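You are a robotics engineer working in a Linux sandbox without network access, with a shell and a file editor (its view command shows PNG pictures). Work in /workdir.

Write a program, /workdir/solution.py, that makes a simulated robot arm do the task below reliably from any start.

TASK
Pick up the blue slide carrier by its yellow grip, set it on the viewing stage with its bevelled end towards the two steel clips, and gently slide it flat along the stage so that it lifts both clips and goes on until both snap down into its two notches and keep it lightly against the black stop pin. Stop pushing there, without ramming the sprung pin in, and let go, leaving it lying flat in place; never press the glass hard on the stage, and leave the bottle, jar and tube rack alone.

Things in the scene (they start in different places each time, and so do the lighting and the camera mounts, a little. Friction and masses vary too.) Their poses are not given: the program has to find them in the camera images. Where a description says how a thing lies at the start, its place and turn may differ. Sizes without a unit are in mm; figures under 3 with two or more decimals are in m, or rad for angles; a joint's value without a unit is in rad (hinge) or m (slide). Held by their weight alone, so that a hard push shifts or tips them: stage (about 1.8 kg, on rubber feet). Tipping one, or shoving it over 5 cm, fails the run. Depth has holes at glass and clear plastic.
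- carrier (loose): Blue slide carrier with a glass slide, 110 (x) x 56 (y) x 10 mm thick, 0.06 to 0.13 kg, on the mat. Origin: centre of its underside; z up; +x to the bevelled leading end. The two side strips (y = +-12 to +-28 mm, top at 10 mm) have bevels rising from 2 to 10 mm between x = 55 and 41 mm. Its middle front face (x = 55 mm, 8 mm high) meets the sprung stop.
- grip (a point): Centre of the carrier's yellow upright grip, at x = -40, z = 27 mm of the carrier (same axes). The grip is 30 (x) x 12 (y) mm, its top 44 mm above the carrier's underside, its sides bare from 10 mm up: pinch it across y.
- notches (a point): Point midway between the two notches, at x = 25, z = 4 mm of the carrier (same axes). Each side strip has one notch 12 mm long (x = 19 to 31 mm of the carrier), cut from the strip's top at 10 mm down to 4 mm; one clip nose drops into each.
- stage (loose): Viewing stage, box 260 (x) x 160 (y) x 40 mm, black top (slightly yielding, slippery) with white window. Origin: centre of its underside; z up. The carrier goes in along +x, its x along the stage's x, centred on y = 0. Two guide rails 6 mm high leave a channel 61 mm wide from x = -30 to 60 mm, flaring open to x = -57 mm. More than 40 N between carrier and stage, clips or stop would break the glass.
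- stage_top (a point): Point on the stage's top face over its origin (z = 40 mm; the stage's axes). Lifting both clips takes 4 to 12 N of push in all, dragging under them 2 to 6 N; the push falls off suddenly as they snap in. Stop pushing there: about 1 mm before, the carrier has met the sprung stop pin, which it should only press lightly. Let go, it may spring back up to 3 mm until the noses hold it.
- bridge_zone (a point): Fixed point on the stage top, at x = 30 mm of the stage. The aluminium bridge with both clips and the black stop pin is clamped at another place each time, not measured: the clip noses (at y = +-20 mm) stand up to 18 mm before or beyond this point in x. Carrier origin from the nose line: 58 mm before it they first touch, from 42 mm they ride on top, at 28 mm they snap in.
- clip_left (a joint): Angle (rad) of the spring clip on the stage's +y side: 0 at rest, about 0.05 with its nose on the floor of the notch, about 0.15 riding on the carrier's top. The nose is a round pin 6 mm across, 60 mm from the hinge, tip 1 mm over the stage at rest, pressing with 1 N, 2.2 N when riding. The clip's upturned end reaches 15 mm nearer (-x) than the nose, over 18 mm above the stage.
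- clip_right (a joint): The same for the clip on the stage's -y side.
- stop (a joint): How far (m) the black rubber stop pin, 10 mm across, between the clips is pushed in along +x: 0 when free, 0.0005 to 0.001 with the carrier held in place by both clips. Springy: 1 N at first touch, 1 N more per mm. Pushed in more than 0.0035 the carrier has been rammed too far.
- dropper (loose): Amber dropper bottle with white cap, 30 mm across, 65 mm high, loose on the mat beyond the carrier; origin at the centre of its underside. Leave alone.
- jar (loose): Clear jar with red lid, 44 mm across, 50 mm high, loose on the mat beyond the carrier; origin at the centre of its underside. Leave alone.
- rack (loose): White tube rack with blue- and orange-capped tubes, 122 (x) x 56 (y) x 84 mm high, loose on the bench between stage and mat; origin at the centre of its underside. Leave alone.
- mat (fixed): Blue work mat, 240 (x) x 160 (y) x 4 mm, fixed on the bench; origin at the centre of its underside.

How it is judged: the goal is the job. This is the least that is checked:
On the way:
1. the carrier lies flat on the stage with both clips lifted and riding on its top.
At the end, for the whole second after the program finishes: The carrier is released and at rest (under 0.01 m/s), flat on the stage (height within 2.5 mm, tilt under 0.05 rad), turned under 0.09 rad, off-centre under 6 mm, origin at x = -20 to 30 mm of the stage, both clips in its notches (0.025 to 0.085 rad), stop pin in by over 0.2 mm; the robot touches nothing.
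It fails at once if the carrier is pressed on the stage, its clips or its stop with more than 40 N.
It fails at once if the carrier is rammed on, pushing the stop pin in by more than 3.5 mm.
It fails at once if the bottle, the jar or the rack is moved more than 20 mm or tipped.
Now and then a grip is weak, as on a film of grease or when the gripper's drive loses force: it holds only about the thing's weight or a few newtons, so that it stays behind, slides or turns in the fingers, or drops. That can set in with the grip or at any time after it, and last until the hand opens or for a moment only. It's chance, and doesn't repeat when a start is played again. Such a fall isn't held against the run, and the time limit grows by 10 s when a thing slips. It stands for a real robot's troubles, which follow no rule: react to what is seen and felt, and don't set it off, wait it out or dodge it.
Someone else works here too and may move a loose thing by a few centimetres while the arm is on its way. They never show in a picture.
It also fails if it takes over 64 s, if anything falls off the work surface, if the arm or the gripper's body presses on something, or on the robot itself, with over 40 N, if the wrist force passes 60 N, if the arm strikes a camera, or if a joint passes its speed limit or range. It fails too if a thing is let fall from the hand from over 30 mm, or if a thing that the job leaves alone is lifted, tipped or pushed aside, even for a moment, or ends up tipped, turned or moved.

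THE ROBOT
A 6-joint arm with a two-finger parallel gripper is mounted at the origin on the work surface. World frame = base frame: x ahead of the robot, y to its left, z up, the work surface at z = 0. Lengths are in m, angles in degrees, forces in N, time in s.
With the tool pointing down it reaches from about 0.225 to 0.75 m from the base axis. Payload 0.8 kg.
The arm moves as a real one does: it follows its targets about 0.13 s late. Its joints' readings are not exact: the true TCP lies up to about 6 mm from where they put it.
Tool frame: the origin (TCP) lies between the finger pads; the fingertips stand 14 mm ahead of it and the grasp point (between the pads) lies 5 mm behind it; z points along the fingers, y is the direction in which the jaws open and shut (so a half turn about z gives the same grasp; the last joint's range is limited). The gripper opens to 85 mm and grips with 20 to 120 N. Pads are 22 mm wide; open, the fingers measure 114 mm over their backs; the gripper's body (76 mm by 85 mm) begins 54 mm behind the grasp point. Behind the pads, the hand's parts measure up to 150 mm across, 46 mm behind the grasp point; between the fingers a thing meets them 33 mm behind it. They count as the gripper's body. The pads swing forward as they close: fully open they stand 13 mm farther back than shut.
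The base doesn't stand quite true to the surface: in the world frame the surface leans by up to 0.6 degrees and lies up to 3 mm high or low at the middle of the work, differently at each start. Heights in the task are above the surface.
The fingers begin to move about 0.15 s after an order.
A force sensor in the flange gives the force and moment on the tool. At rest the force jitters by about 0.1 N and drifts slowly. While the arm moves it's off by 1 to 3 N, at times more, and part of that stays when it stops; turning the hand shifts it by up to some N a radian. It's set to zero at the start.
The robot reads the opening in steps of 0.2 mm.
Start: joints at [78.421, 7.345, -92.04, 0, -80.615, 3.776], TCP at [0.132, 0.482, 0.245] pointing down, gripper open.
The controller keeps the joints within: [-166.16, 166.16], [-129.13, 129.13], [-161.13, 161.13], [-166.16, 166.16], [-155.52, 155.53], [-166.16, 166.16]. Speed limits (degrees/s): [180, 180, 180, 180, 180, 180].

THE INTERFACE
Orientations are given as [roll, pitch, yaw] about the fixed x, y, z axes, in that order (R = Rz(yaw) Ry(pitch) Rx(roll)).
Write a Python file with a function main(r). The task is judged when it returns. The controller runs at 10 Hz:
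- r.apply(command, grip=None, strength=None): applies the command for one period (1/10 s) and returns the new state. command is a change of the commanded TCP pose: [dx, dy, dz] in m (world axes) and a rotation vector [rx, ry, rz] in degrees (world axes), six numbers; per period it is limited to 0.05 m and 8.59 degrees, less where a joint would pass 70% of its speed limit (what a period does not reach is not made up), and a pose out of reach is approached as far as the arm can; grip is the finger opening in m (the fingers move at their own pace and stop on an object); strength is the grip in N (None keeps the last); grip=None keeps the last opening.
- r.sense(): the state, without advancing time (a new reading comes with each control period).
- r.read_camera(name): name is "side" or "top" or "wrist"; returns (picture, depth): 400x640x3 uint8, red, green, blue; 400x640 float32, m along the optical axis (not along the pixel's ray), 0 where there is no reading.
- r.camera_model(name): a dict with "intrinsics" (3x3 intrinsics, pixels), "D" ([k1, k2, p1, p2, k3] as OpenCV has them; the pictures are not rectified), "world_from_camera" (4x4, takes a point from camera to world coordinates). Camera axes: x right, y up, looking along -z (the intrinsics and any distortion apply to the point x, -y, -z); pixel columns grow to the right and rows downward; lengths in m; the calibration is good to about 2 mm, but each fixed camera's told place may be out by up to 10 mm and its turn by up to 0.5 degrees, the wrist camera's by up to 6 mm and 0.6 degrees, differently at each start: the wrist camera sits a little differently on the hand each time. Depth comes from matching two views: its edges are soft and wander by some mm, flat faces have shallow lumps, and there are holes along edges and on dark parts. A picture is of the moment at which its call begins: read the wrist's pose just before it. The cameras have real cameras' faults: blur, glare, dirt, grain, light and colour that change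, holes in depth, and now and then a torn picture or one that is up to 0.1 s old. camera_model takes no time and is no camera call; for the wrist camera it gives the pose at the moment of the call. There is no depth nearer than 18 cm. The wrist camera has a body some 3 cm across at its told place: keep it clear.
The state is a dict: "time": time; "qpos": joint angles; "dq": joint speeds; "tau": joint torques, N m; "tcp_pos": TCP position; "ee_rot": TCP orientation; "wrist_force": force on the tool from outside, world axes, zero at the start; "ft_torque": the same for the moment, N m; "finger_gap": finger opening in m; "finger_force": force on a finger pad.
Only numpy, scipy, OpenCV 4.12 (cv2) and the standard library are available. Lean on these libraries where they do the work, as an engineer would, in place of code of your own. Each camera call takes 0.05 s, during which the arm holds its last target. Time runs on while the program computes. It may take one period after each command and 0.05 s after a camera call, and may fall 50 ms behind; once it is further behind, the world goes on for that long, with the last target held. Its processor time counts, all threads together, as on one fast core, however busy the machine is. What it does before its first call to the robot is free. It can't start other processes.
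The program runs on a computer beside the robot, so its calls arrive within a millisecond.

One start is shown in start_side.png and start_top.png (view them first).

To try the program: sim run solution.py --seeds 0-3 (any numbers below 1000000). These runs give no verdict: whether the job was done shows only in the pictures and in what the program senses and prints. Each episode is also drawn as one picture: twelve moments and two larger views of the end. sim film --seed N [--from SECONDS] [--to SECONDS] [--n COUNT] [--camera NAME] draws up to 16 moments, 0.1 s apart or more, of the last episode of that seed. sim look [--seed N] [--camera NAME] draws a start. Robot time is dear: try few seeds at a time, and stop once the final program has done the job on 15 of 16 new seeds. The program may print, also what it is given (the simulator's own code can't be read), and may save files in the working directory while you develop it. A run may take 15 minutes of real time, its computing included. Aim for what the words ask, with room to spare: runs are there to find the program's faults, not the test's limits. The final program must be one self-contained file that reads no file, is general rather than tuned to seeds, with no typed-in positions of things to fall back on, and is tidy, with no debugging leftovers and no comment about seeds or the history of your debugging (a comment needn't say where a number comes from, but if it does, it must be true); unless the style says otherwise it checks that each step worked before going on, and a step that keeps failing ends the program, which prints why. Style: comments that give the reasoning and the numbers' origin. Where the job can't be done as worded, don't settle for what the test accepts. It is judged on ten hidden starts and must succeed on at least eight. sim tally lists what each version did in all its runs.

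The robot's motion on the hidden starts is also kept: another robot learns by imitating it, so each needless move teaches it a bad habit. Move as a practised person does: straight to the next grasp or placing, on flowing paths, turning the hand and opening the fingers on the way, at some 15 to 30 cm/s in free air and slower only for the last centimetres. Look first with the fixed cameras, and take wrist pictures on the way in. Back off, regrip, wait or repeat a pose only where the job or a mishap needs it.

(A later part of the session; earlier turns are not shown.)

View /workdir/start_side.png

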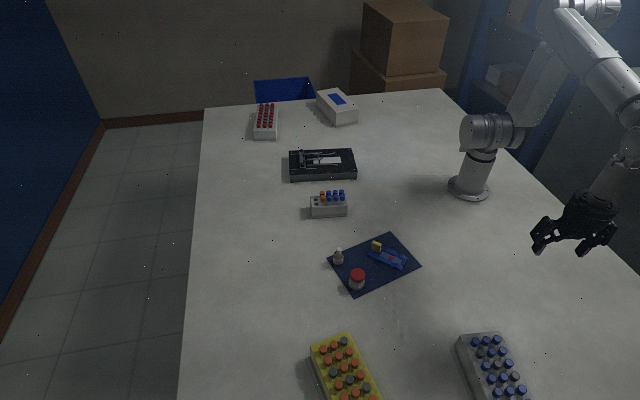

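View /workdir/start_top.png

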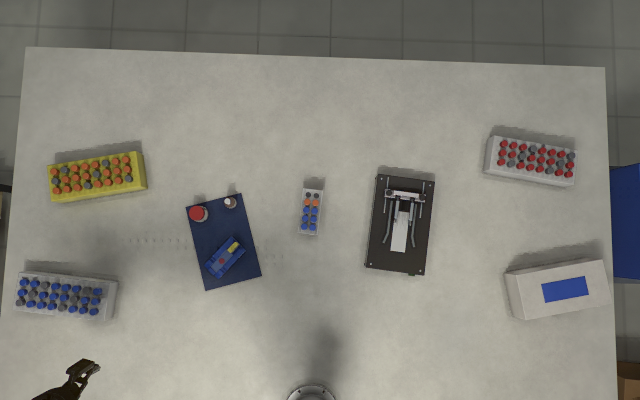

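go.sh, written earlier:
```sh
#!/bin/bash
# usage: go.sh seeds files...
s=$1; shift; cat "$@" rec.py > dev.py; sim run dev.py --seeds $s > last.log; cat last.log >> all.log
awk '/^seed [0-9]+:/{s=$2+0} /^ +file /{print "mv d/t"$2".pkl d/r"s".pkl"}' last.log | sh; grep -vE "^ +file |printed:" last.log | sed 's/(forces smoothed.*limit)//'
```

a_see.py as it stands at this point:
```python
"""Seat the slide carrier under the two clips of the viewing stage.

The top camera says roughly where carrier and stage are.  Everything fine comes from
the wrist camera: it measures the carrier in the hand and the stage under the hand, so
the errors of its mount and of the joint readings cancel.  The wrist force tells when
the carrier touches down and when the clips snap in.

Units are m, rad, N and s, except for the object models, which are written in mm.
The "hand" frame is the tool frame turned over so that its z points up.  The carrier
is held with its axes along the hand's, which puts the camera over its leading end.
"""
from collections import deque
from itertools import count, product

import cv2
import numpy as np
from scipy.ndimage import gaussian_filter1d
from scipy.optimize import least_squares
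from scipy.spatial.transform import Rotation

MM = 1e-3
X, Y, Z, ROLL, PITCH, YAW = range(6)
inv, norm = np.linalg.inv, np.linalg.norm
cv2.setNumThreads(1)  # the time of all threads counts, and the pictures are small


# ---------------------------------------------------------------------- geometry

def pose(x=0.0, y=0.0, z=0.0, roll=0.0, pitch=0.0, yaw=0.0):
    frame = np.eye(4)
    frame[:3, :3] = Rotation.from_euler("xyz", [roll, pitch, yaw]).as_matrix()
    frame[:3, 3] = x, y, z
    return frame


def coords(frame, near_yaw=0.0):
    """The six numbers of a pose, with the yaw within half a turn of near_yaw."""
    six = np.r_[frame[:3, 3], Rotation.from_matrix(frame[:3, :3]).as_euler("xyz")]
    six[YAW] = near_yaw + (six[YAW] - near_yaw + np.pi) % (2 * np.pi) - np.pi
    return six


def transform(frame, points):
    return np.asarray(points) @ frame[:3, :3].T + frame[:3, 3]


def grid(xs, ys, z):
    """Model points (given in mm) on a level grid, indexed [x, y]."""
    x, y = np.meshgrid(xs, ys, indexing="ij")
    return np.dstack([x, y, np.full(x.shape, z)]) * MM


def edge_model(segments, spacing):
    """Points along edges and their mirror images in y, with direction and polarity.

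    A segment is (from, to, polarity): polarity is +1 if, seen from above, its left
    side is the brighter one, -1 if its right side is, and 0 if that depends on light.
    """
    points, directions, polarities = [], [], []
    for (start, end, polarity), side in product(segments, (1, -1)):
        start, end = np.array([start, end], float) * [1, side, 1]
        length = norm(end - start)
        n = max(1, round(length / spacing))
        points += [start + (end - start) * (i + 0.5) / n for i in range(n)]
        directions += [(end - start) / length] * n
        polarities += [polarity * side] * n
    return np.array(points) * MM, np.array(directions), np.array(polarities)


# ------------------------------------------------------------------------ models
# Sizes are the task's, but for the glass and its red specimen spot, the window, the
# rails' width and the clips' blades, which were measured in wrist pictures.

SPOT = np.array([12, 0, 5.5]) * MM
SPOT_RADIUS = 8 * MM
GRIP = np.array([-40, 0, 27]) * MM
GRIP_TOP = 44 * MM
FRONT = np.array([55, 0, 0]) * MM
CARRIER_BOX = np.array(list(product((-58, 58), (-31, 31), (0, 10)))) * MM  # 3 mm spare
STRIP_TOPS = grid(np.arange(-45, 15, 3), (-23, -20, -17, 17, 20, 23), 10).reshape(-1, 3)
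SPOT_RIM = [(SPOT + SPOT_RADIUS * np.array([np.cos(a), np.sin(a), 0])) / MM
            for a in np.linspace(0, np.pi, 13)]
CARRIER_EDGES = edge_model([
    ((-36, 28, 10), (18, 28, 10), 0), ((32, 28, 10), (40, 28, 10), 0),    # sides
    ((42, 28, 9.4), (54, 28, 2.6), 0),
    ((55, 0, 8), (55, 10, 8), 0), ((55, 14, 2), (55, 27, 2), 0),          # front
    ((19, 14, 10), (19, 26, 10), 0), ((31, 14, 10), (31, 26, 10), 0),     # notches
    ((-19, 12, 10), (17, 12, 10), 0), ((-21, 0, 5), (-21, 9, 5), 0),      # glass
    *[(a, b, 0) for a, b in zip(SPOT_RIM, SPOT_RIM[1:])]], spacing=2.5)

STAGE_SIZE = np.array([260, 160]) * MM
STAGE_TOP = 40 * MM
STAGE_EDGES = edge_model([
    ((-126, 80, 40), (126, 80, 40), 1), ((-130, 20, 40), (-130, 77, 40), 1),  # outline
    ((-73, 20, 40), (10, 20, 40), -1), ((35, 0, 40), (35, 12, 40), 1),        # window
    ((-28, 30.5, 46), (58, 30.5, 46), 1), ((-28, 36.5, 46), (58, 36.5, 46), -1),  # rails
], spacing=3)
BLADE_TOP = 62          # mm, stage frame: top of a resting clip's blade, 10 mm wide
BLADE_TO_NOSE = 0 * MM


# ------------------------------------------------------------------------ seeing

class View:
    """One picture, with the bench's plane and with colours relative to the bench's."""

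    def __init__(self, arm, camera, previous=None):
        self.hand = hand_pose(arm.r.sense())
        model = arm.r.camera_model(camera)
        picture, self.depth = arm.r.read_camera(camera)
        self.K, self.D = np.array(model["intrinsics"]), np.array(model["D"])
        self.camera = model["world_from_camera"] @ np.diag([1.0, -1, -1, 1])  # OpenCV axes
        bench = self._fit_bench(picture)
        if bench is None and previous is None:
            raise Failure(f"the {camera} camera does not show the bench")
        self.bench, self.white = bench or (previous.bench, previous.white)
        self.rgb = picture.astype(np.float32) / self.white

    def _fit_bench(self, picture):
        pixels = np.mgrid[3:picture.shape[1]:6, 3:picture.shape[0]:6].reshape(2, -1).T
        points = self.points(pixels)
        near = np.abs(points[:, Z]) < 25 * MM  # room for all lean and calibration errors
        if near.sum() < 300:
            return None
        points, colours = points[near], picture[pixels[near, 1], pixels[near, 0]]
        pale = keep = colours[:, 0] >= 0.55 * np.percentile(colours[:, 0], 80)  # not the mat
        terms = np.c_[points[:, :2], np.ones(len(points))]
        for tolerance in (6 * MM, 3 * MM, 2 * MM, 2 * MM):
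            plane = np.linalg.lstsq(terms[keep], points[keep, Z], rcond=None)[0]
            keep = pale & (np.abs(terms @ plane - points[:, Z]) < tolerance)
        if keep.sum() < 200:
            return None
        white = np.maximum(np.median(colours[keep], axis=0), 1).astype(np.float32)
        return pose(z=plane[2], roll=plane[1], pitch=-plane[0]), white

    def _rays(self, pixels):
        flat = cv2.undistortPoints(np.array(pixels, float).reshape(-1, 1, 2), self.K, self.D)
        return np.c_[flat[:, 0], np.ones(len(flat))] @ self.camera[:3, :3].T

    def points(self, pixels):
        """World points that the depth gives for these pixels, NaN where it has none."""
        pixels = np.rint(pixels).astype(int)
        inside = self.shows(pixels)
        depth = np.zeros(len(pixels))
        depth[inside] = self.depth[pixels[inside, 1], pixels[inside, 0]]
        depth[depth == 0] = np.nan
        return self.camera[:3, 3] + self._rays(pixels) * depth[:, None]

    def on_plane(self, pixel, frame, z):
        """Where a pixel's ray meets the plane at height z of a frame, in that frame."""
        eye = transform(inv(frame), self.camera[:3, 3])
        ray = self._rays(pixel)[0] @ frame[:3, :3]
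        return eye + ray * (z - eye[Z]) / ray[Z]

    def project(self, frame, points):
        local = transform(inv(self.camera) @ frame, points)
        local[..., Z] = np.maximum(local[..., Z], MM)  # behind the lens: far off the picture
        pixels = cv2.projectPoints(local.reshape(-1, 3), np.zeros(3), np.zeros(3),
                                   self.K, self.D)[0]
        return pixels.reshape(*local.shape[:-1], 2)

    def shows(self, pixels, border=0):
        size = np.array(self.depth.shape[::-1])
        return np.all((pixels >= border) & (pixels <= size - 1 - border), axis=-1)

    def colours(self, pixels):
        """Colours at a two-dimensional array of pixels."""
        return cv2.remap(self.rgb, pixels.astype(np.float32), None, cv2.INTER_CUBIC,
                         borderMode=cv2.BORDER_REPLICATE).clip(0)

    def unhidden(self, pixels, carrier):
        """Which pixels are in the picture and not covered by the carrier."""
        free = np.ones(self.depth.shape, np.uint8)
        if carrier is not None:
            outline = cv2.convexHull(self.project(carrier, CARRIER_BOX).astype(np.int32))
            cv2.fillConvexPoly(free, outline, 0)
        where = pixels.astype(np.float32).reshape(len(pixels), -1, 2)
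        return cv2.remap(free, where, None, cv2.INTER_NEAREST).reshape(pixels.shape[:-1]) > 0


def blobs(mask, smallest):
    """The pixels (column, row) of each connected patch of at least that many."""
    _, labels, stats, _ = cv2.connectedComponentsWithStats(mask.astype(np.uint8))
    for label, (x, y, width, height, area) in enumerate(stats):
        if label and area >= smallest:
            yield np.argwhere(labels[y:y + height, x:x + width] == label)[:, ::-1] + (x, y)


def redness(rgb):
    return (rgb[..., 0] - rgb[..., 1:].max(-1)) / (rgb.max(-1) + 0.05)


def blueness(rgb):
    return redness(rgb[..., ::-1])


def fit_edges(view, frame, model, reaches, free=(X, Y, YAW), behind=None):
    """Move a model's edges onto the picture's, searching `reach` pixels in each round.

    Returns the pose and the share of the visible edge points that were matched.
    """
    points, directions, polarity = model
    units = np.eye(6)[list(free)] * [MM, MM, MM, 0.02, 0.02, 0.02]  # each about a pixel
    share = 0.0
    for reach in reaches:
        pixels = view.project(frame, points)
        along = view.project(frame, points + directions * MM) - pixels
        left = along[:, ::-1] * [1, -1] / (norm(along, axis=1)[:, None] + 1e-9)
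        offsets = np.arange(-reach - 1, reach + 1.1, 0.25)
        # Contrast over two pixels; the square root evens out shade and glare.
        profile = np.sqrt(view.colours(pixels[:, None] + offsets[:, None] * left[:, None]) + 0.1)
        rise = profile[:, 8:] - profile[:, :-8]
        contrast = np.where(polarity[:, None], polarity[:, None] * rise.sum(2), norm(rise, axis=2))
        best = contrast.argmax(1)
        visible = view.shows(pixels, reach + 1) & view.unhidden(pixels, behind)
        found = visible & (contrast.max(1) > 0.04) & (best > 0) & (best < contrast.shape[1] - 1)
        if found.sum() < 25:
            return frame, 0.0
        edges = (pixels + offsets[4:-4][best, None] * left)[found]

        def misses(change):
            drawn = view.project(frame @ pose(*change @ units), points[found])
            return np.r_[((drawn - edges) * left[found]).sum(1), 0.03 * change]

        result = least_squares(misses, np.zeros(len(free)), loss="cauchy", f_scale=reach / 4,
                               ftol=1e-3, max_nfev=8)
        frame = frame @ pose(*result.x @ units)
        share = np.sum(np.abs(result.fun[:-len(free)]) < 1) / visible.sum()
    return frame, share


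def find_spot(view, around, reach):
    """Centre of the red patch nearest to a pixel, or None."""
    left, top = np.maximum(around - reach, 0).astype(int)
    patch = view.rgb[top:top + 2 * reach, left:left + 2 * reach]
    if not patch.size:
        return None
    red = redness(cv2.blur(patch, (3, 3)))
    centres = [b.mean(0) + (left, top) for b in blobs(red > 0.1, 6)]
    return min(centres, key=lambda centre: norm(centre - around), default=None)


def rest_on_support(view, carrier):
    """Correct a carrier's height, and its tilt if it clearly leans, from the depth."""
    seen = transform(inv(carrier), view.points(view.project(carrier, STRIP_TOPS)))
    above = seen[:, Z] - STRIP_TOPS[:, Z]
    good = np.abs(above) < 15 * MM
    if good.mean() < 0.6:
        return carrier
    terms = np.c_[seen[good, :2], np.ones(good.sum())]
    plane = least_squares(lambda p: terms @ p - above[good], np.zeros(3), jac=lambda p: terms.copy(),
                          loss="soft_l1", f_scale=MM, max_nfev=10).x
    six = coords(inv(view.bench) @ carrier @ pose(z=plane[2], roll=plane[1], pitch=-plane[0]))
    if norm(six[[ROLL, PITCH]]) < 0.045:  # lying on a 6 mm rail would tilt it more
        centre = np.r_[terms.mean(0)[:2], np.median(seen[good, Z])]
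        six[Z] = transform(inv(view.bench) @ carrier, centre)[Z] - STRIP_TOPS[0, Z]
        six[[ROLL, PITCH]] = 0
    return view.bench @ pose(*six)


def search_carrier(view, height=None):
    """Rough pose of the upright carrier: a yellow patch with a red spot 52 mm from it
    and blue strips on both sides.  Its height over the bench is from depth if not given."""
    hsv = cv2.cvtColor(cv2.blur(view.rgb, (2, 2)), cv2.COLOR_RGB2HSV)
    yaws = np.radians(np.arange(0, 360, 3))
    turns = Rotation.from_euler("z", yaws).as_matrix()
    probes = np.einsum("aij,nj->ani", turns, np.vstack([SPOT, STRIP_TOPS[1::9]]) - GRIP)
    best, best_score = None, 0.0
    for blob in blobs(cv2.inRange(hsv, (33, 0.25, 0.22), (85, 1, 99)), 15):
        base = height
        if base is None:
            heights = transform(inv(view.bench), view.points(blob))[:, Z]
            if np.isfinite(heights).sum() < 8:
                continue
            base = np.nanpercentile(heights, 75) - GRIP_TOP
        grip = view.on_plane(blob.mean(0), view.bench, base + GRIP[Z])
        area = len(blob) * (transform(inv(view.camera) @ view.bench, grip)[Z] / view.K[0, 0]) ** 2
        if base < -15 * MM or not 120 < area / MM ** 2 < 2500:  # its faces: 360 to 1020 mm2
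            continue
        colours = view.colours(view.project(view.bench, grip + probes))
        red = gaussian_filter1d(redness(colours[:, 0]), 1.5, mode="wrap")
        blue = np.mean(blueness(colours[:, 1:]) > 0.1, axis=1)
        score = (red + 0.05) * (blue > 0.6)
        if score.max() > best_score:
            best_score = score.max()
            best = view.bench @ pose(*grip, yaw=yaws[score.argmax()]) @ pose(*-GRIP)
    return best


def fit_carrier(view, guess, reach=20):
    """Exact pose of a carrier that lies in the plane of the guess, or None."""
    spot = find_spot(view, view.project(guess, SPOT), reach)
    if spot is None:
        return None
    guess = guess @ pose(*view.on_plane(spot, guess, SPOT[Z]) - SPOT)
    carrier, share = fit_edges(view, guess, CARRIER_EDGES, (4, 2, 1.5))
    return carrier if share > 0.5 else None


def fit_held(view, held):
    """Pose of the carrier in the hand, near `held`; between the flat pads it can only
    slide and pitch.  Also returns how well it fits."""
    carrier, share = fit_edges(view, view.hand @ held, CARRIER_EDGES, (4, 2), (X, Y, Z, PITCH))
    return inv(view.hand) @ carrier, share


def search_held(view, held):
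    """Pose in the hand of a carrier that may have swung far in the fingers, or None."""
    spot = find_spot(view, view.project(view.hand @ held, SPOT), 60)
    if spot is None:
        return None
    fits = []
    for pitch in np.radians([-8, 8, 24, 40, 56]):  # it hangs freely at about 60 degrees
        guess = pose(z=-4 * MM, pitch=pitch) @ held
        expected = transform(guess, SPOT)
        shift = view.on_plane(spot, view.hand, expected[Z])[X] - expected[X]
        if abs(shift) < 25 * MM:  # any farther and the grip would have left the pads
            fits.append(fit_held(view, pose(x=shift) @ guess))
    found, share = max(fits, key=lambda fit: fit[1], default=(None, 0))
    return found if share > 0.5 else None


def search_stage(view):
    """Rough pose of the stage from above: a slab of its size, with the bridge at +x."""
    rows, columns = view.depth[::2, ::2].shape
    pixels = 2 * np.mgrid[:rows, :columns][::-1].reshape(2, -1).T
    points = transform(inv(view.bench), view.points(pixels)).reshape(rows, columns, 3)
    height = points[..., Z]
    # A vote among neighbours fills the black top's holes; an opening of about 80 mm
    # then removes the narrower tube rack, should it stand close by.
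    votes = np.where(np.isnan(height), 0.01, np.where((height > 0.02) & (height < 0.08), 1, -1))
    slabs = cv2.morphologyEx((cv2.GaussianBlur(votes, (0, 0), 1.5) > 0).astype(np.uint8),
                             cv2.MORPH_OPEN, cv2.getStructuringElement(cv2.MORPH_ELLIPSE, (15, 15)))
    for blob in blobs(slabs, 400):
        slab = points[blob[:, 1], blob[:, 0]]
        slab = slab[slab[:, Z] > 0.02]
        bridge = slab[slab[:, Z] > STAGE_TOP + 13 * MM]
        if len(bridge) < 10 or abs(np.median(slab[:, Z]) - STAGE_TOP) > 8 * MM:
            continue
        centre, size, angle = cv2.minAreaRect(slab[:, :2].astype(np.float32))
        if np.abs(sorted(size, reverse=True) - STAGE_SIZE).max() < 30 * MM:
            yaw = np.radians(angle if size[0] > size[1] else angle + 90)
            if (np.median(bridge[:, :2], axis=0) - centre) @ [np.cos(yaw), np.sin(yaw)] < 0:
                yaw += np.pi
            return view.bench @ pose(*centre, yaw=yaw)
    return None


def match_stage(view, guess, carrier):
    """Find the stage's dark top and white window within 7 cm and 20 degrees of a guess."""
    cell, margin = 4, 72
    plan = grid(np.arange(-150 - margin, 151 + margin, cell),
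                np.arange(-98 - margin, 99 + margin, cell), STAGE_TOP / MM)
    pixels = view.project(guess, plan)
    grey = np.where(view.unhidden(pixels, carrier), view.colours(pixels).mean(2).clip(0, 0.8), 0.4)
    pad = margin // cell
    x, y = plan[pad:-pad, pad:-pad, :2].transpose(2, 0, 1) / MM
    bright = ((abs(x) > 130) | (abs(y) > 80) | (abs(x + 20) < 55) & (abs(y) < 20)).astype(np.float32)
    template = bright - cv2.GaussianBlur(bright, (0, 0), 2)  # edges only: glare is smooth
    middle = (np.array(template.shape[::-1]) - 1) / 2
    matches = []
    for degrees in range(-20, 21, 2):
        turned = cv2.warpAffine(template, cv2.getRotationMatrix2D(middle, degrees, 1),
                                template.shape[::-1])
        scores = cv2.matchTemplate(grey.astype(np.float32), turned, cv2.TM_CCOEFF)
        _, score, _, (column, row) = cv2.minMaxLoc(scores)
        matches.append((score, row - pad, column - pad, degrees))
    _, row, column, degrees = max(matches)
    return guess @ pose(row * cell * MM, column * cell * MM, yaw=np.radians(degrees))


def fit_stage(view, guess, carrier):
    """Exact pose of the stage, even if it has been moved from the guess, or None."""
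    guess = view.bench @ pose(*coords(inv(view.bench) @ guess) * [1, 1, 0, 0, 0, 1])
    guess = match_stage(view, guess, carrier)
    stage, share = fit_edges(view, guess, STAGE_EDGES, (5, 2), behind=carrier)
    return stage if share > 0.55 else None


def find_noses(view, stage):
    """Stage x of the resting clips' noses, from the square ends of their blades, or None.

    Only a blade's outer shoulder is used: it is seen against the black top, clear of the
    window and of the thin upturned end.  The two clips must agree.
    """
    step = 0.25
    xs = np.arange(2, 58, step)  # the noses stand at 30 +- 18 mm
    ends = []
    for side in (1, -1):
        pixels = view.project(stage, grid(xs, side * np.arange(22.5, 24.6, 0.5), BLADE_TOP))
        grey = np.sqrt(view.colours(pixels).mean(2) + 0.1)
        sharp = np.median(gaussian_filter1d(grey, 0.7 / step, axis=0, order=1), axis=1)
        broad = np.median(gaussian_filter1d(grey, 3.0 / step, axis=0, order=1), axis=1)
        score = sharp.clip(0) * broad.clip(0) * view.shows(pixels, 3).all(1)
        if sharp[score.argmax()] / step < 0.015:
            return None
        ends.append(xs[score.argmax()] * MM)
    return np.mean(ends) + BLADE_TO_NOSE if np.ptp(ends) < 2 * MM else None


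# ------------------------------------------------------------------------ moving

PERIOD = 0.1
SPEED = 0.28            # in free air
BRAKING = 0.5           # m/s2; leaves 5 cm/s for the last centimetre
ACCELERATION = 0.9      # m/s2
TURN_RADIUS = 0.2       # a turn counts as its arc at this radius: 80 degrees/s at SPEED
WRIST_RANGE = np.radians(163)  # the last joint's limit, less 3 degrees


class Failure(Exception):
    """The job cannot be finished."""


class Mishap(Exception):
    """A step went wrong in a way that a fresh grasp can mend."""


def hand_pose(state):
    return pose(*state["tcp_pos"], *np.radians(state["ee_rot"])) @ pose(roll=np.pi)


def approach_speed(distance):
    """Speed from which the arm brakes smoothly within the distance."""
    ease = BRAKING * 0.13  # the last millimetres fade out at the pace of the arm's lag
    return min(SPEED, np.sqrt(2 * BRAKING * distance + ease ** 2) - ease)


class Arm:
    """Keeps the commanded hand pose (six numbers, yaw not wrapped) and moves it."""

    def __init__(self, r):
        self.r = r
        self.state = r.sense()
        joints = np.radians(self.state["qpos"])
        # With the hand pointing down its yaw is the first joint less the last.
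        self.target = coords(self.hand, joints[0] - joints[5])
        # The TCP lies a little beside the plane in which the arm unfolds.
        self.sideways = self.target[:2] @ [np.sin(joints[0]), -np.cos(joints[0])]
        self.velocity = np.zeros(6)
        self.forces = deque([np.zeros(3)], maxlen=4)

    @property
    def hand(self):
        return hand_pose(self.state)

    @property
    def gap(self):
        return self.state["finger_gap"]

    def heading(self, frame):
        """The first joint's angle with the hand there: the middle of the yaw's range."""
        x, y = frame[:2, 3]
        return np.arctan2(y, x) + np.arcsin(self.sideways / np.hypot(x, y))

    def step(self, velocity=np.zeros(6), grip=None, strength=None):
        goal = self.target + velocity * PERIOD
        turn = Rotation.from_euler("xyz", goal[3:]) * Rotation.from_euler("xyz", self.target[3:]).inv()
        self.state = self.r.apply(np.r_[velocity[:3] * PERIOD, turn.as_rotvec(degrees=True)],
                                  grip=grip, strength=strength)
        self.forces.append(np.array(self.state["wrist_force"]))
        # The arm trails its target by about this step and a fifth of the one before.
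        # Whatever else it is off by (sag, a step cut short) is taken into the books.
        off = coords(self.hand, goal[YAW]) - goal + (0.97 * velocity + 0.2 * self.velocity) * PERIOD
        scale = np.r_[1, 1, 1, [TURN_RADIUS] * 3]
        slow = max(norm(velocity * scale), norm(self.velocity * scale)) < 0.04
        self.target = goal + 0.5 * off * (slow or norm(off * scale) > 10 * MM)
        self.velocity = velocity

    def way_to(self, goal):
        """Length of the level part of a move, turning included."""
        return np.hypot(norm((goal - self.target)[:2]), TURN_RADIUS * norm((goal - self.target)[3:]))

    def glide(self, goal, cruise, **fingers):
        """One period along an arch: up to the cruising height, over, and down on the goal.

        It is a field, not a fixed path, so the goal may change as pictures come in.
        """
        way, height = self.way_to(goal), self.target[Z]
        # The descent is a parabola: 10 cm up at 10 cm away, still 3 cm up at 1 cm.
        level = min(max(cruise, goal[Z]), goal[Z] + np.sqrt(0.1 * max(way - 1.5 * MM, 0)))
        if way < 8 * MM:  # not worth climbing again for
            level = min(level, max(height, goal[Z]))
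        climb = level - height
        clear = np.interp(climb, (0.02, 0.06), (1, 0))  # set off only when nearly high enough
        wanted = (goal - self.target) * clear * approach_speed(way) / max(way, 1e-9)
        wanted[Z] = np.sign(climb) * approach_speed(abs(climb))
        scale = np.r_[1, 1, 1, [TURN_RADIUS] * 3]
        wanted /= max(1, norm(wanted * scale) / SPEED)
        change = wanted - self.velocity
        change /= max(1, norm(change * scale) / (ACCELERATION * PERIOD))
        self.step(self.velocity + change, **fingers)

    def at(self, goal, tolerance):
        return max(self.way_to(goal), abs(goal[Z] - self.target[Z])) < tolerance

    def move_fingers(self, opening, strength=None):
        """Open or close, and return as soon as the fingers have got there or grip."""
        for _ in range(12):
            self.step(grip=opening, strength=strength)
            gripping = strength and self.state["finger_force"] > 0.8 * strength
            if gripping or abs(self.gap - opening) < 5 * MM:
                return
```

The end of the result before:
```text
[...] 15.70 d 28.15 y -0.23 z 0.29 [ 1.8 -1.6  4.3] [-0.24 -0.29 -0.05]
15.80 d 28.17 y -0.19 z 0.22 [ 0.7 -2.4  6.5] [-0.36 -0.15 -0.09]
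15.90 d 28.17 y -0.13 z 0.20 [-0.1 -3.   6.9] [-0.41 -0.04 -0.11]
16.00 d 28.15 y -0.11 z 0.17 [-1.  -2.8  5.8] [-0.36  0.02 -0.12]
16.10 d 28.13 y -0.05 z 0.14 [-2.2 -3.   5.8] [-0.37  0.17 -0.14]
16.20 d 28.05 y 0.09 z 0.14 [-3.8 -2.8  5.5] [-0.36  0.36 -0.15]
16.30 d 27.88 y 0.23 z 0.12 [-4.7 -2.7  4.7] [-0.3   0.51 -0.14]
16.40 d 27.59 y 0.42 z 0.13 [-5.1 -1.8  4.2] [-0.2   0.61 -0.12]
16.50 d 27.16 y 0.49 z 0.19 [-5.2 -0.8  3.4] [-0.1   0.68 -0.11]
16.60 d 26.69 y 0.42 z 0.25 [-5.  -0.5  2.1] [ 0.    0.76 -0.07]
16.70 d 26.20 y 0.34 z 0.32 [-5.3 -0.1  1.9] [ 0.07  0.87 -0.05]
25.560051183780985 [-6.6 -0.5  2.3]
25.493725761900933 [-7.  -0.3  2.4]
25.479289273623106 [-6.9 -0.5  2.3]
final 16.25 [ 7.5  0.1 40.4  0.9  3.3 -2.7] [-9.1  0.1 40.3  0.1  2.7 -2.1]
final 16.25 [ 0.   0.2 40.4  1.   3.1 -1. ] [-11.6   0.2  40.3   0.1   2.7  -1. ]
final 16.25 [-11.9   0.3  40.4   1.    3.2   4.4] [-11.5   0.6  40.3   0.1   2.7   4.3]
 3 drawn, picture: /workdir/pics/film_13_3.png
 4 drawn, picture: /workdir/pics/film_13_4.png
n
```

```bash
cd /workdir; python3 - <<'E'
s=open('a_see.py').read()
def rep(a,b):
    global s
    assert s.count(a)==1,a
    s=s.replace(a,b)
def cut(a,b,new):
    global s
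    i=s.index(a);j=s.index(b,i) if b else len(s);s=s[:i]+new+s[j:]
cut("STAGE_EDGES = ","# ------------------------------------------------------------------------ seeing",'''STAGE_EDGES = edge_model([
    ((-126, 80, 40), (126, 80, 40), 1), ((-130, 20, 40), (-130, 77, 40), 1),      # outline
    ((-73, 20, 40), (10, 20, 40), -1), ((35, 0, 40), (35, 12, 40), 1),            # window
    ((-28, 30.5, 46), (58, 30.5, 46), 1), ((-28, 36.5, 46), (58, 36.5, 46), -1),  # rails
    ((-56, 38.7, 46), (-32, 31.1, 46), 1), ((-55, 44.7, 46), (-31, 37.1, 46), -1),
    ((60, 31.2, 46), (60, 35.8, 46), 1)], spacing=3)
BLADE_TOP = 62                      # mm, in the stage's frame; a blade ends over its nose
BLADE_XS = np.arange(8, 52, 0.25)   # mm: the noses stand at 30 +- 18, and 4 to spare


''')
cut("def fit_stage(","# ------------------------------------------------------------------------ moving",'''def fit_stage(view, guess, carrier):
    """Exact pose of a stage that stands within a few millimetres of the guess, or None."""
    stage, share = fit_edges(view, guess, STAGE_EDGES, (5, 2), behind=carrier)
    return stage if share > 0.5 else None


def blade_end_scores(view, stage, carrier):
    """For each resting clip, how much each of BLADE_XS looks like its blade's square end:
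    a sharp rise in brightness that lasts.  NaN where the place cannot be seen.

    Only the blade's outer shoulder is used: it shows against the black top, clear of
    the window and of the thin upturned end.
    """
    step = BLADE_XS[1] - BLADE_XS[0]
    for side in (1, -1):
        pixels = view.project(stage, grid(BLADE_XS, side * np.arange(22.5, 24.6, 0.5), BLADE_TOP))
        grey = np.sqrt(view.colours(pixels).mean(2) + 0.1)
        sharp, lasting = (np.median(gaussian_filter1d(grey, width / step, axis=0, order=1), axis=1)
                          for width in (0.7, 3.0))
        visible = (view.shows(pixels, 3) & view.unhidden(pixels, carrier)).all(1)
        yield np.where(visible, np.sqrt(sharp.clip(0) * lasting.clip(0)) / step, np.nan)


class Track:
    """Successive sightings of a thing.  The median outvotes a torn or stale picture,
    yet follows within two pictures if someone moves the thing."""

    def __init__(self, frame):
        self.frame = frame
        self.sightings = []

    def add(self, frame):
        self.sightings.append(coords(frame, coords(self.frame)[YAW] if not self.sightings
                                     else self.sightings[-1][YAW]))
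        recent = np.array(self.sightings[-3:])
        six = np.median(recent, axis=0) if len(recent) == 3 else recent[-1].copy()
        # A stale picture taken on the way down puts the thing too low, never too high.
        six[Z] = np.percentile(np.array(self.sightings)[-4:, Z], 50, method="higher")
        self.frame = pose(*six)

    @property
    def steady(self):
        """Whether the last two sightings agree."""
        return len(self.sightings) > 1 and norm((self.sightings[-1] - self.sightings[-2])[:3]) < 3 * MM


''')
rep('''    """Pose of the carrier in the hand, near `held`; between the flat pads it can only
    slide and pitch.  Also returns how well it fits."""
    carrier, share = fit_edges(view, view.hand @ held, CARRIER_EDGES, (4, 2), (X, Y, Z, PITCH))''',
'''    """Pose of the carrier in the hand, near `held` (between the flat pads it cannot
    roll), and the share of its edges that fit."""
    carrier, share = fit_edges(view, view.hand @ held, CARRIER_EDGES, (3, 2), (X, Y, Z, PITCH, YAW))''')
rep("def step(self, velocity=np.zeros(6), grip=None, strength=None):\n","def step(self, velocity=np.zeros(6), grip=None, strength=None, touching=False):\n")
rep('''        # Whatever else it is off by (sag, a step cut short) is taken into the books.
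''','''        # Whatever else it is off by in free air (sag, a step cut short) goes into the books.
''')
rep('''        scale = np.r_[1, 1, 1, [TURN_RADIUS] * 3]
        slow = max(norm(velocity * scale), norm(self.velocity * scale)) < 0.04
        self.target = goal + 0.5 * off * (slow or norm(off * scale) > 10 * MM)
        self.velocity = velocity
''','''        slow = max(norm(velocity * AS_LENGTH), norm(self.velocity * AS_LENGTH)) < 0.04
        if not touching and (slow or norm(off * AS_LENGTH) > 10 * MM):
            goal += 0.5 * off
        self.target, self.velocity = goal, velocity
''')
rep('''        scale = np.r_[1, 1, 1, [TURN_RADIUS] * 3]
''','')
s=s.replace("* scale)","* AS_LENGTH)")
rep("WRIST_RANGE =","AS_LENGTH = np.r_[1, 1, 1, [TURN_RADIUS] * 3]\nWRIST_RANGE =")
rep("return np.hypot(norm((goal - self.target)[:2]), TURN_RADIUS * norm((goal - self.target)[3:]))","return norm(np.delete((goal - self.target) * AS_LENGTH, Z))")
cut("    def move_fingers",None,'''    def reachable(self, frame, near_yaw):
        """Six numbers for a hand pose, its yaw kept within the last joint's range."""
        goal, middle = coords(frame, near_yaw), self.heading(frame)
        goal[YAW] = np.clip(goal[YAW], middle - WRIST_RANGE, middle + WRIST_RANGE)
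        return goal


# ----------------------------------------------------------------------- the job

# The fingertips, 14 mm below the TCP, end 7 mm over the carrier's strips: more than
# the wrist camera's place may be out.
GRASP = pose(x=GRIP[X], z=31 * MM)
OPENING = 45 * MM       # 16 mm to spare on each side of the grip, and a narrow hand
STRENGTH = 60           # N; five times the largest push that the clips need
EMPTY_GAP = 7 * MM      # the grip is 12 mm thick
CRUISE = 0.155          # TCP height that takes the carrier 4 cm over the 84 mm rack
BUMP = 18               # N; over the clips' 12 and the sensor's errors, far under 40
# Here the carrier lies wholly on the stage, its tip just between the rails and 17 mm
# short of the nearest place that a clip's upturned end can have.
ENTRY = pose(x=-75 * MM, z=STAGE_TOP)
PRESS = 2.5             # N down on the stage, to keep the carrier flat on it
FIRST_TOUCH, SEATED = 58 * MM, 28 * MM  # carrier origin to nose line
FARTHEST = 26.5 * MM    # the stop pin is then 2.5 mm in; 3.5 mm would be ramming
ATTEMPTS = 5
PATIENCE = 120          # periods; twice what the longest move takes


class Job:
    def __init__(self, r):
        self.arm = Arm(r)
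        self.view = None
        self.carrier = self.stage = None  # where they were last seen resting
        self.lie = None                   # the carrier's pose relative to the bench
        self.held = None                  # the carrier's pose in the hand when gripped
        self.blade_scores = []
        self.nose = None                  # stage x of the clips' noses
        self.tare = np.zeros(3)

    def run(self):
        self.survey()
        for attempt in range(ATTEMPTS):
            try:
                if attempt:
                    self.find_again()
                if not self.seated():
                    self.grasp()
                    if not self.in_channel():
                        self.carry()
                        self.touch_down()
                    self.slide_in()
                    self.open_hand()
                self.withdraw()
                return
            except Mishap as mishap:
                print(f"{self.arm.state['time']:.1f} s: {mishap}")
                self.open_hand()
        raise Failure(f"the carrier is not seated after {ATTEMPTS} attempts")

    # -- looking and feeling

    def look(self, camera="wrist"):
        self.view = View(self.arm, camera, self.view)
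        return self.view

    def note_carrier(self, carrier):
        """Remember the carrier as found in the latest view, if it was."""
        if carrier is not None:
            self.carrier, self.lie = carrier, inv(self.view.bench) @ carrier
        return carrier is not None

    def stage_guess(self):
        """The stage's last place, standing on the bench as the latest view has it."""
        x, y, *_, yaw = coords(inv(self.view.bench) @ self.stage)
        return self.view.bench @ pose(x, y, yaw=yaw)

    def survey(self):
        for _ in range(5):
            view = self.look("top")
            if self.stage is None:
                self.stage = search_stage(view)
            if self.carrier is None and not self.note_carrier(search_carrier(view)):
                self.note_carrier(search_carrier(self.look("side")))
            if self.carrier is not None and self.stage is not None:
                return
        raise Failure(f"cannot find the {'stage' if self.stage is None else 'carrier'}")

    def sight_carrier(self):
        """Measure the resting carrier in a new wrist picture; says whether that worked."""
        view = self.look()
        for guess in (search_carrier(view, self.lie[Z, 3]), view.bench @ self.lie):
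            if guess is not None and self.note_carrier(fit_carrier(view, rest_on_support(view, guess))):
                return True
        return False

    def sight_stage(self, track, held):
        """Measure the stage and its clips in the latest view, past the held carrier."""
        carrier = self.view.hand @ held
        stage = fit_stage(self.view, match_stage(self.view, self.stage_guess(), carrier), carrier)
        if stage is None:
            return
        track.add(stage)
        self.stage = track.frame
        self.blade_scores += blade_end_scores(self.view, stage, carrier)
        # One extra vote of nought keeps a place seen only once from winning by chance.
        score = np.nansum(self.blade_scores, axis=0) / (np.isfinite(self.blade_scores).sum(0) + 1)
        self.nose = BLADE_XS[score.argmax()] * MM if score.max() > 0.01 else None

    def slipped(self):
        """Whether the carrier has shifted in the hand, by two pictures in case one is torn.

        The limits are a little over the scatter of the fit.
        """
        for _ in range(2):
            now, share = fit_held(self.look(), self.held)
            shift = coords(inv(self.held) @ now)
            if share > 0.45 and abs(shift[X]) < 2 * MM and shift[Z] > -3.5 * MM and shift[PITCH] < 0.07:
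                return False
        return True

    def check_not_empty(self):
        if self.arm.gap < EMPTY_GAP:
            raise Mishap("the carrier is not between the fingers")

    def force(self):
        """Force on the hand in the stage's axes, since the last tare."""
        return (self.arm.forces[-1] - self.tare) @ self.stage[:3, :3]

    def in_channel(self):
        """Whether the carrier lies on the stage so that it only needs pushing on."""
        x, y, z, roll, pitch, yaw = coords(inv(self.stage) @ self.carrier)
        return (bool(self.blade_scores) and -0.1 < x < 0.03 and abs(y) < 5 * MM and abs(yaw) < 0.09
                and abs(z - STAGE_TOP) < 2.5 * MM and np.hypot(roll, pitch) < 0.05)

    def seated(self):
        """Whether the noses are past the notches' edges, 3 mm before the seated place."""
        return (self.nose is not None and self.in_channel()
                and abs(self.nose - (inv(self.stage) @ self.carrier)[X, 3] - SEATED) < 2 * MM)

    # -- steps

    def grasp(self):
        """Come down on the grip, following it with the wrist camera, and close.

        A carrier that points at the robot's base lies up to 17 degrees beyond the last
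        joint's range; the closing pads then turn it that little way.
        """
        arm, track = self.arm, Track(self.carrier)
        cruise, yaw = max(CRUISE, arm.target[Z]), arm.heading(self.carrier @ GRASP)
        unseen = 0
        for period in count():
            goal = arm.reachable(track.frame @ GRASP, yaw)
            yaw, way = goal[YAW], arm.way_to(goal)
            if way < 0.12 and period % 3 == 0 or way < 0.04 and not track.steady:
                unseen += 1
                if self.sight_carrier():
                    track.add(self.carrier)
                    goal, unseen = arm.reachable(track.frame @ GRASP, yaw), 0
            if track.steady and arm.at(goal, 2 * MM):
                break
            if unseen > 8 or period > PATIENCE:
                raise Mishap("could not home in on the carrier")
            if norm(arm.forces[-1]) > BUMP:
                self.rise(arm.target[Z] + 0.05)
                raise Mishap("the hand met something on its way to the grip")
            if not track.steady:  # keep the fingers over the grip until its place is sure
                goal[Z] = np.clip(arm.target[Z], goal[Z], goal[Z] + 0.04)
            arm.glide(goal, cruise, grip=OPENING)

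        for period in range(10):
            if period < 2:  # the fingers start late, so the last millimetres overlap
                arm.glide(goal, cruise, grip=0, strength=STRENGTH)
                self.tare = np.mean(list(arm.forces)[-2:], axis=0)
            else:
                gap = arm.gap
                arm.step(touching=True)
                if gap < OPENING / 2 and gap - arm.gap < 0.5 * MM:
                    break
        self.check_not_empty()
        if arm.gap > 16 * MM or arm.state["finger_force"] < STRENGTH / 3:
            raise Mishap("the fingers did not close firmly on the grip")
        for _ in range(3):
            view = self.look()
            squared = pose(yaw=coords(inv(track.frame) @ view.hand)[YAW])
            if self.note_carrier(fit_carrier(view, track.frame @ pose(*GRIP) @ squared @ pose(*-GRIP))):
                self.held = inv(view.hand) @ self.carrier
                return
        raise Mishap("cannot see the carrier in the hand")

    def carry(self):
        """Take the carrier to just over the channel's entry, watching it and the stage.

        If it shifts in the fingers it is laid down for a fresh grasp, where it came from
        or on the stage, whichever is nearer.
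        """
        arm, track = self.arm, Track(self.stage)
        now, loose, going_back = self.held, False, False

        def goal_over(site):
            # A loose carrier hangs tip down: it is the tip that is brought over its place.
            shift = transform(self.held, FRONT) - transform(now, FRONT)
            hand = site @ pose(z=8 * MM if loose else MM) @ inv(self.held) @ pose(*shift * [1, 0, 1])
            return arm.reachable(hand, coords(hand, arm.target[YAW])[YAW] if site is self.carrier
                                 else arm.heading(hand)), CRUISE + max(shift[Z], 0)

        for period in count():
            self.check_not_empty()
            way = arm.way_to(goal_over(self.stage @ ENTRY)[0])
            if period % 3 == 2 or loose or way < 0.04 and not track.steady:
                if loose:
                    self.look()
                elif self.slipped():
                    loose, going_back = True, arm.way_to(goal_over(self.carrier)[0]) < way
                if loose:
                    now = self.follow_loose(now)
                if way < 0.12 and not going_back:
                    self.sight_stage(track, now)
            site = self.carrier if going_back else self.stage @ ENTRY
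            goal, cruise = goal_over(site)
            sure = going_back or track.steady
            over_site = sure and arm.way_to(goal) < 8 * MM
            bumped = norm(arm.forces[-1]) > BUMP and period > 1
            if loose and over_site and (bumped or arm.target[Z] < goal[Z] + 8 * MM):
                self.lay_down(site, now)
                raise Mishap("the carrier shifted in the fingers")
            if over_site and (bumped or arm.at(goal, 1.5 * MM)):
                return
            if bumped or period > PATIENCE:
                raise Failure("the carrier met something on the way" if bumped
                              else "could not home in on the stage")
            if not sure:  # keep the carrier over the clips until the stage's place is sure
                goal[Z] += 0.04
            arm.glide(goal, cruise)

    def follow_loose(self, last):
        """Where in the hand the loose carrier is now, by the latest view."""
        now, share = fit_held(self.view, last)
        if share < 0.65:
            now = search_held(self.view, self.held)
        return last if now is None else now

    def lay_down(self, site, now):
        """Lower a carrier that hangs tip down: the tip stays put and the rest swings down
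        in the slackened fingers, until it is about 3 mm from lying flat."""
        arm = self.arm
        self.tare = np.mean(arm.forces, axis=0)
        for _ in range(PATIENCE // 3):
            self.check_not_empty()
            view = self.look()
            now = self.follow_loose(now)
            tip, heel = transform(inv(site) @ view.hand @ now, [FRONT, GRIP * [1, 0, 0]])
            height = min(heel[Z], (inv(site) @ pose(*arm.target) @ self.held)[Z, 3])
            if height < 3 * MM or self.force()[Z] > BUMP:
                return
            down = np.clip(2.5 * height, 0.01, 0.06) * np.interp(self.force()[Z], (4, BUMP), (1, 0.2))
            along = np.clip(3 * (FRONT[X] - tip[X]), -0.06, 0.06)
            arm.step(np.r_[site[:3, :3] @ [along, 0, -down], 0, 0, 0], strength=20, touching=True)

    def touch_down(self):
        """Sink until the stage is felt.  The contact is stiff (about 15 N a mm, measured)
        and the arm stops 0.2 s late, so 3 mm/s keeps it near 10 N at worst."""
        arm = self.arm
        self.tare = np.median(arm.forces, axis=0)
        for _ in range(25):
            if self.force()[Z] > 1.8:
                if (inv(self.stage) @ arm.hand @ self.held)[Z, 3] > STAGE_TOP + 2.5 * MM and self.force()[Z] > 4:
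                    raise Mishap("the carrier touched down before it was flat on the stage")
                return
            arm.step(np.r_[0, 0, -3 * MM, 0, 0, 0], touching=True)
        raise Mishap("the stage was not felt under the carrier")

    def slide_in(self):
        """Push along the channel, pressing lightly down, until the clips have snapped in.

        As the noses roll over the notches' edges they pull the carrier on: the push falls
        by some 8 N, and it comes back as the hand catches up with the carrier.
        """
        arm = self.arm
        drag = low = None
        for period in range(2 * PATIENCE):
            self.check_not_empty()
            force = self.force()
            push = -force[X]
            aim = coords(inv(self.stage) @ pose(*arm.target) @ self.held)
            if self.nose is None and push > 3.5 and aim[X] > BLADE_XS[0] * MM - FIRST_TOUCH:
                # The clips were not seen, so go by feel: this much push takes about 2 mm.
                self.nose = (inv(self.stage) @ arm.hand @ self.held)[X, 3] + FIRST_TOUCH - 2 * MM
            to_nose = np.inf if self.nose is None else self.nose - aim[X]

            snapped = False
            if to_nose < SEATED + 7 * MM:  # well past the other fall, at the bevels' crest
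                if drag is None or push > drag and drag - low < 3:
                    drag = low = push
                low = min(low, push)
                snapped = drag - low >= 3 and push > low + 1
            if snapped and (to_nose < SEATED + 0.2 * MM or push > 2.5):
                return
            if to_nose < FARTHEST + 0.1 * MM:
                raise Mishap("the clips were not felt to snap in")
            if push > BUMP:
                raise Mishap("the carrier jams")
            if period % 5 == 4 and to_nose > SEATED + 4 * MM and self.slipped():
                raise Mishap("the fingers slid along the grip")

            # Brisk up to the clips, gentle while lifting them, creeping for the snap.
            speed = np.interp(to_nose / MM, (29, 33, 40, 60, 72), (4, 6, 20, 20, 45)) * MM
            if self.nose is None:
                speed = 10 * MM
            speed = min(speed, 15 * MM * (period + 1), (to_nose - FARTHEST) / PERIOD)
            # Steer to the channel's middle, but give way to a rail.  The force gains undo
            # under half of an error each period, which the arm's lag allows.
            rubbing = force[Y] - np.clip(force[Y], -3, 3)
            sideways = -aim[Y] + 0.5 * MM * rubbing
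            upwards = np.clip(0.3 * MM * (force[Z] - PRESS), -2 * MM, 5 * MM)
            arm.step(np.r_[self.stage[:3, :3] @ [speed, sideways, upwards], 0, 0, -aim[YAW]],
                     touching=True)
        raise Mishap("the clips were not reached")

    def open_hand(self):
        """Open until the pads are clear of the grip, braking if the arm is under way."""
        for _ in range(8):
            fast = norm(self.arm.velocity * AS_LENGTH) > 0.07
            self.arm.step(self.arm.velocity * 0.5 * fast, grip=OPENING, touching=True)
            if self.arm.gap > 18 * MM:
                return
        raise Failure("the hand does not open")

    def rise(self, height, back=0.0):
        goal = coords(pose(*self.arm.target) @ pose(x=-back), self.arm.target[YAW])
        goal[Z] = max(height, goal[Z])
        for _ in range(PATIENCE // 5):
            if self.arm.at(goal, 3 * MM):
                return
            self.arm.glide(goal, goal[Z])

    def withdraw(self):
        """Lift the fingers well clear of the grip and check that the carrier stayed seated."""
        if not self.seated():
            self.lie = inv(self.view.bench) @ self.stage_guess() @ pose(self.nose - SEATED, 0, STAGE_TOP)
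        self.rise((self.stage @ ENTRY @ GRASP)[Z, 3] + 0.06)
        for _ in range(3):
            self.arm.step()
            if self.sight_carrier():
                stage = fit_stage(self.view, self.stage_guess(), self.carrier)
                self.stage = self.stage_guess() if stage is None else stage
                if self.seated():
                    return
        raise Mishap("the carrier is not seated")

    def find_again(self):
        """Find the carrier after a mishap: right here, or else from higher and farther back."""
        if self.sight_carrier() or self.sight_carrier():
            return
        for height, back in ((CRUISE + 0.02, 0), (CRUISE + 0.06, 0.07)):
            self.rise(height, back)
            for camera in ("wrist", "top", "side"):
                if self.note_carrier(search_carrier(self.look(camera))):
                    return
        raise Failure("the carrier is out of sight or no longer lies grip up")


def main(r):
    try:
        Job(r).run()
        print("The carrier is seated under both clips.")
    except Failure as failure:
        print(f"Stopped: {failure}.")
''')
# while on the stage the carrier's last resting pose follows the hand
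rep('''        self.tare = np.median(arm.forces, axis=0)
''','''        self.tare = np.median(arm.forces, axis=0)
        self.expect_on_stage(ENTRY[X, 3])
''')
rep('''            if self.nose is None and push > 3.5''','''            self.expect_on_stage(aim[X])
            if self.nose is None and push > 3.5''')
rep('''        if not self.seated():
            self.lie = inv(self.view.bench) @ self.stage_guess() @ pose(self.nose - SEATED, 0, STAGE_TOP)
''','')
rep('''    def survey(self):''','''    def expect_on_stage(self, x):
        """Note that the carrier is next to be looked for in the channel, at stage x."""
        self.lie = inv(self.view.bench) @ self.stage_guess() @ pose(x=x, z=STAGE_TOP)

    def survey(self):''')
rep('''                self.lay_down(site, now)
''','''                if not going_back:
                    self.expect_on_stage(ENTRY[X, 3])
                self.lay_down(site, now)
''')
open('solution.py','w').write(s)
E
cat > dbg.py <<'E'


def _wrap(name,after):
    f=getattr(Job,name)
    def g(self,*a):
        try: return f(self,*a)
        finally: print(' %.1f %s'%(self.arm.state['time'],name),after(self))
    setattr(Job,name,g)
_c=lambda T:None if T is None else (coords(T)*1e3).round(1)
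_wrap('grasp',lambda s:_c(s.held))
_wrap('carry',lambda s:(s.nose,len(s.blade_scores),s.blade_scores and (np.nansum(s.blade_scores,axis=0)/(np.isfinite(s.blade_scores).sum(0)+1)).max().round(3)))
_wrap('lay_down',lambda s:(s.arm.target.round(3),s.force().round(1)))
_wrap('find_again',lambda s:_c(s.lie))
_wrap('touch_down',lambda s:(_c(inv(s.stage)@s.arm.hand@s.held),s.force().round(1)))
def _sl(s):
    A=[x[3] for x in s.arm.r.L if x[0]=='a'][-12:]
    return ' '.join('%.1f:%.1f'%(((s.nose or 0)-(inv(s.stage)@hand_pose(o)@s.held)[0,3])*1e3,-((o['wrist_force']-s.tare)@s.stage[:3,0])) for o in A)
_wrap('slide_in',_sl)
_wrap('withdraw',lambda s:(_c(inv(s.stage)@s.carrier),'d %.1f'%((s.nose-(inv(s.stage)@s.carrier)[0,3])*1e3)))
E
./go.sh 5-8 solution.py dbg.py
```

```text
seed 5: ran (14.42 s, 0.07 s of it while the program computed)
  peaks : {'wrist_N': 8.59, 'joint_speed': 0.19}
     4.2 grasp [ 39.7  -1.6 -31.7   0.5   1.3   0.9]
     7.6 carry (np.float64(0.01375), 10, np.float64(0.074))
     8.3 touch_down (array([-75. ,   0.1,  40.5,  -0.2,  -0.1,  -1.8]), array([-0.9,  0.9,  3.1]))
     12.0 slide_in 34.9:2.9 33.9:2.4 33.0:2.2 32.5:1.9 31.7:1.5 31.0:0.6 30.2:-0.6 28.5:-1.7 28.4:-2.4 28.3:-1.4 28.4:-0.5 28.3:1.1
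     13.0 withdraw (array([-14.2,  -0.8,  40.3,   0. ,   0. ,   8. ]), 'd 27.9')
    The carrier is seated under both clips.
seed 6: ran (15.85 s)
  peaks : {'wrist_N': 8.05, 'joint_speed': 0.23}
     5.1 grasp [ 40.1  -1.8 -31.3   0.1   0.6   0.3]
     8.5 carry (np.float64(0.02925), 10, np.float64(0.043))
     9.1 touch_down (array([-74.8,   0.4,  40.5,  -0.3,   0. ,   2. ]), array([0. , 0.3, 1.9]))
     13.4 slide_in 32.0:2.5 31.4:2.6 30.9:1.8 30.4:2.2 29.9:2.3 29.5:2.6 29.0:2.4 28.6:2.2 28.2:2.3 27.7:2.1 27.1:1.7 26.6:1.0
    13.4 s: the clips were not felt to snap in
     13.8 find_again [555.2 141.   40.    0.    0.  -87.5]
     14.5 withdraw (array([ 1.6, -0.2, 40.4,  0. ,  0. , 13. ]), 'd 27.6')
    The carrier is seated under both clips.
seed 7: ran (14.95 s)
  peaks : {'wrist_N': 8.13, 'joint_speed': 0.28}
     4.2 grasp [ 40.1   1.3 -31.5   1.2  -0.5   5. ]
     8.0 carry (np.float64(0.0135), 10, np.float64(0.067))
     8.9 touch_down (array([-74.9,  -0.1,  40.2,  -0.4,  -0.3,  -2.9]), array([-0.5, -0.7,  3.2]))
     12.6 slide_in 34.8:1.7 33.8:1.7 32.8:1.6 32.2:1.6 31.6:1.4 30.9:0.2 29.8:-2.9 28.4:-3.0 28.4:-3.1 28.4:-1.6 28.3:0.3 28.4:1.6
     13.6 withdraw (array([-14.8,   0.1,  40.2,   0. ,   0. ,   3.7]), 'd 28.3')
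    The carrier is seated under both clips.
seed 8: ran (15.0 s)
  peaks : {'wrist_N': 7.74, 'joint_speed': 0.34}; upsets: ['stage was moved 16 mm at 6.9 s']
     4.8 grasp [ 39.9   1.4 -31.6   0.8   0.2  -7.2]
     8.2 carry (np.float64(0.022), 12, np.float64(0.053))
     8.8 touch_down (array([-74.3,   0.3,  40.7,  -0. ,  -0.6,   1.4]), array([-0.4, -0. ,  3.8]))
     12.7 slide_in 34.1:2.2 33.4:1.8 32.7:1.9 31.8:1.2 31.0:-0.0 30.2:-2.4 29.0:-2.5 29.0:-2.7 29.0:-1.4 28.9:0.4 28.9:2.3 28.8:3.6
     13.7 withdraw (array([-6.2, -1.6, 40.3,  0. ,  0. , 58. ]), 'd 28.2')
    The carrier is seated under both clips.
seed 5 drawn, picture: /workdir/pics/film_17_5.png
seed 6 drawn, picture: /workdir/pics/film_17_6.png
seed 7 drawn, picture: /workdir/pics/film_17_7.png
seed 8 drawn, picture: /workdir/pics/film_17_8.png
4 run
```

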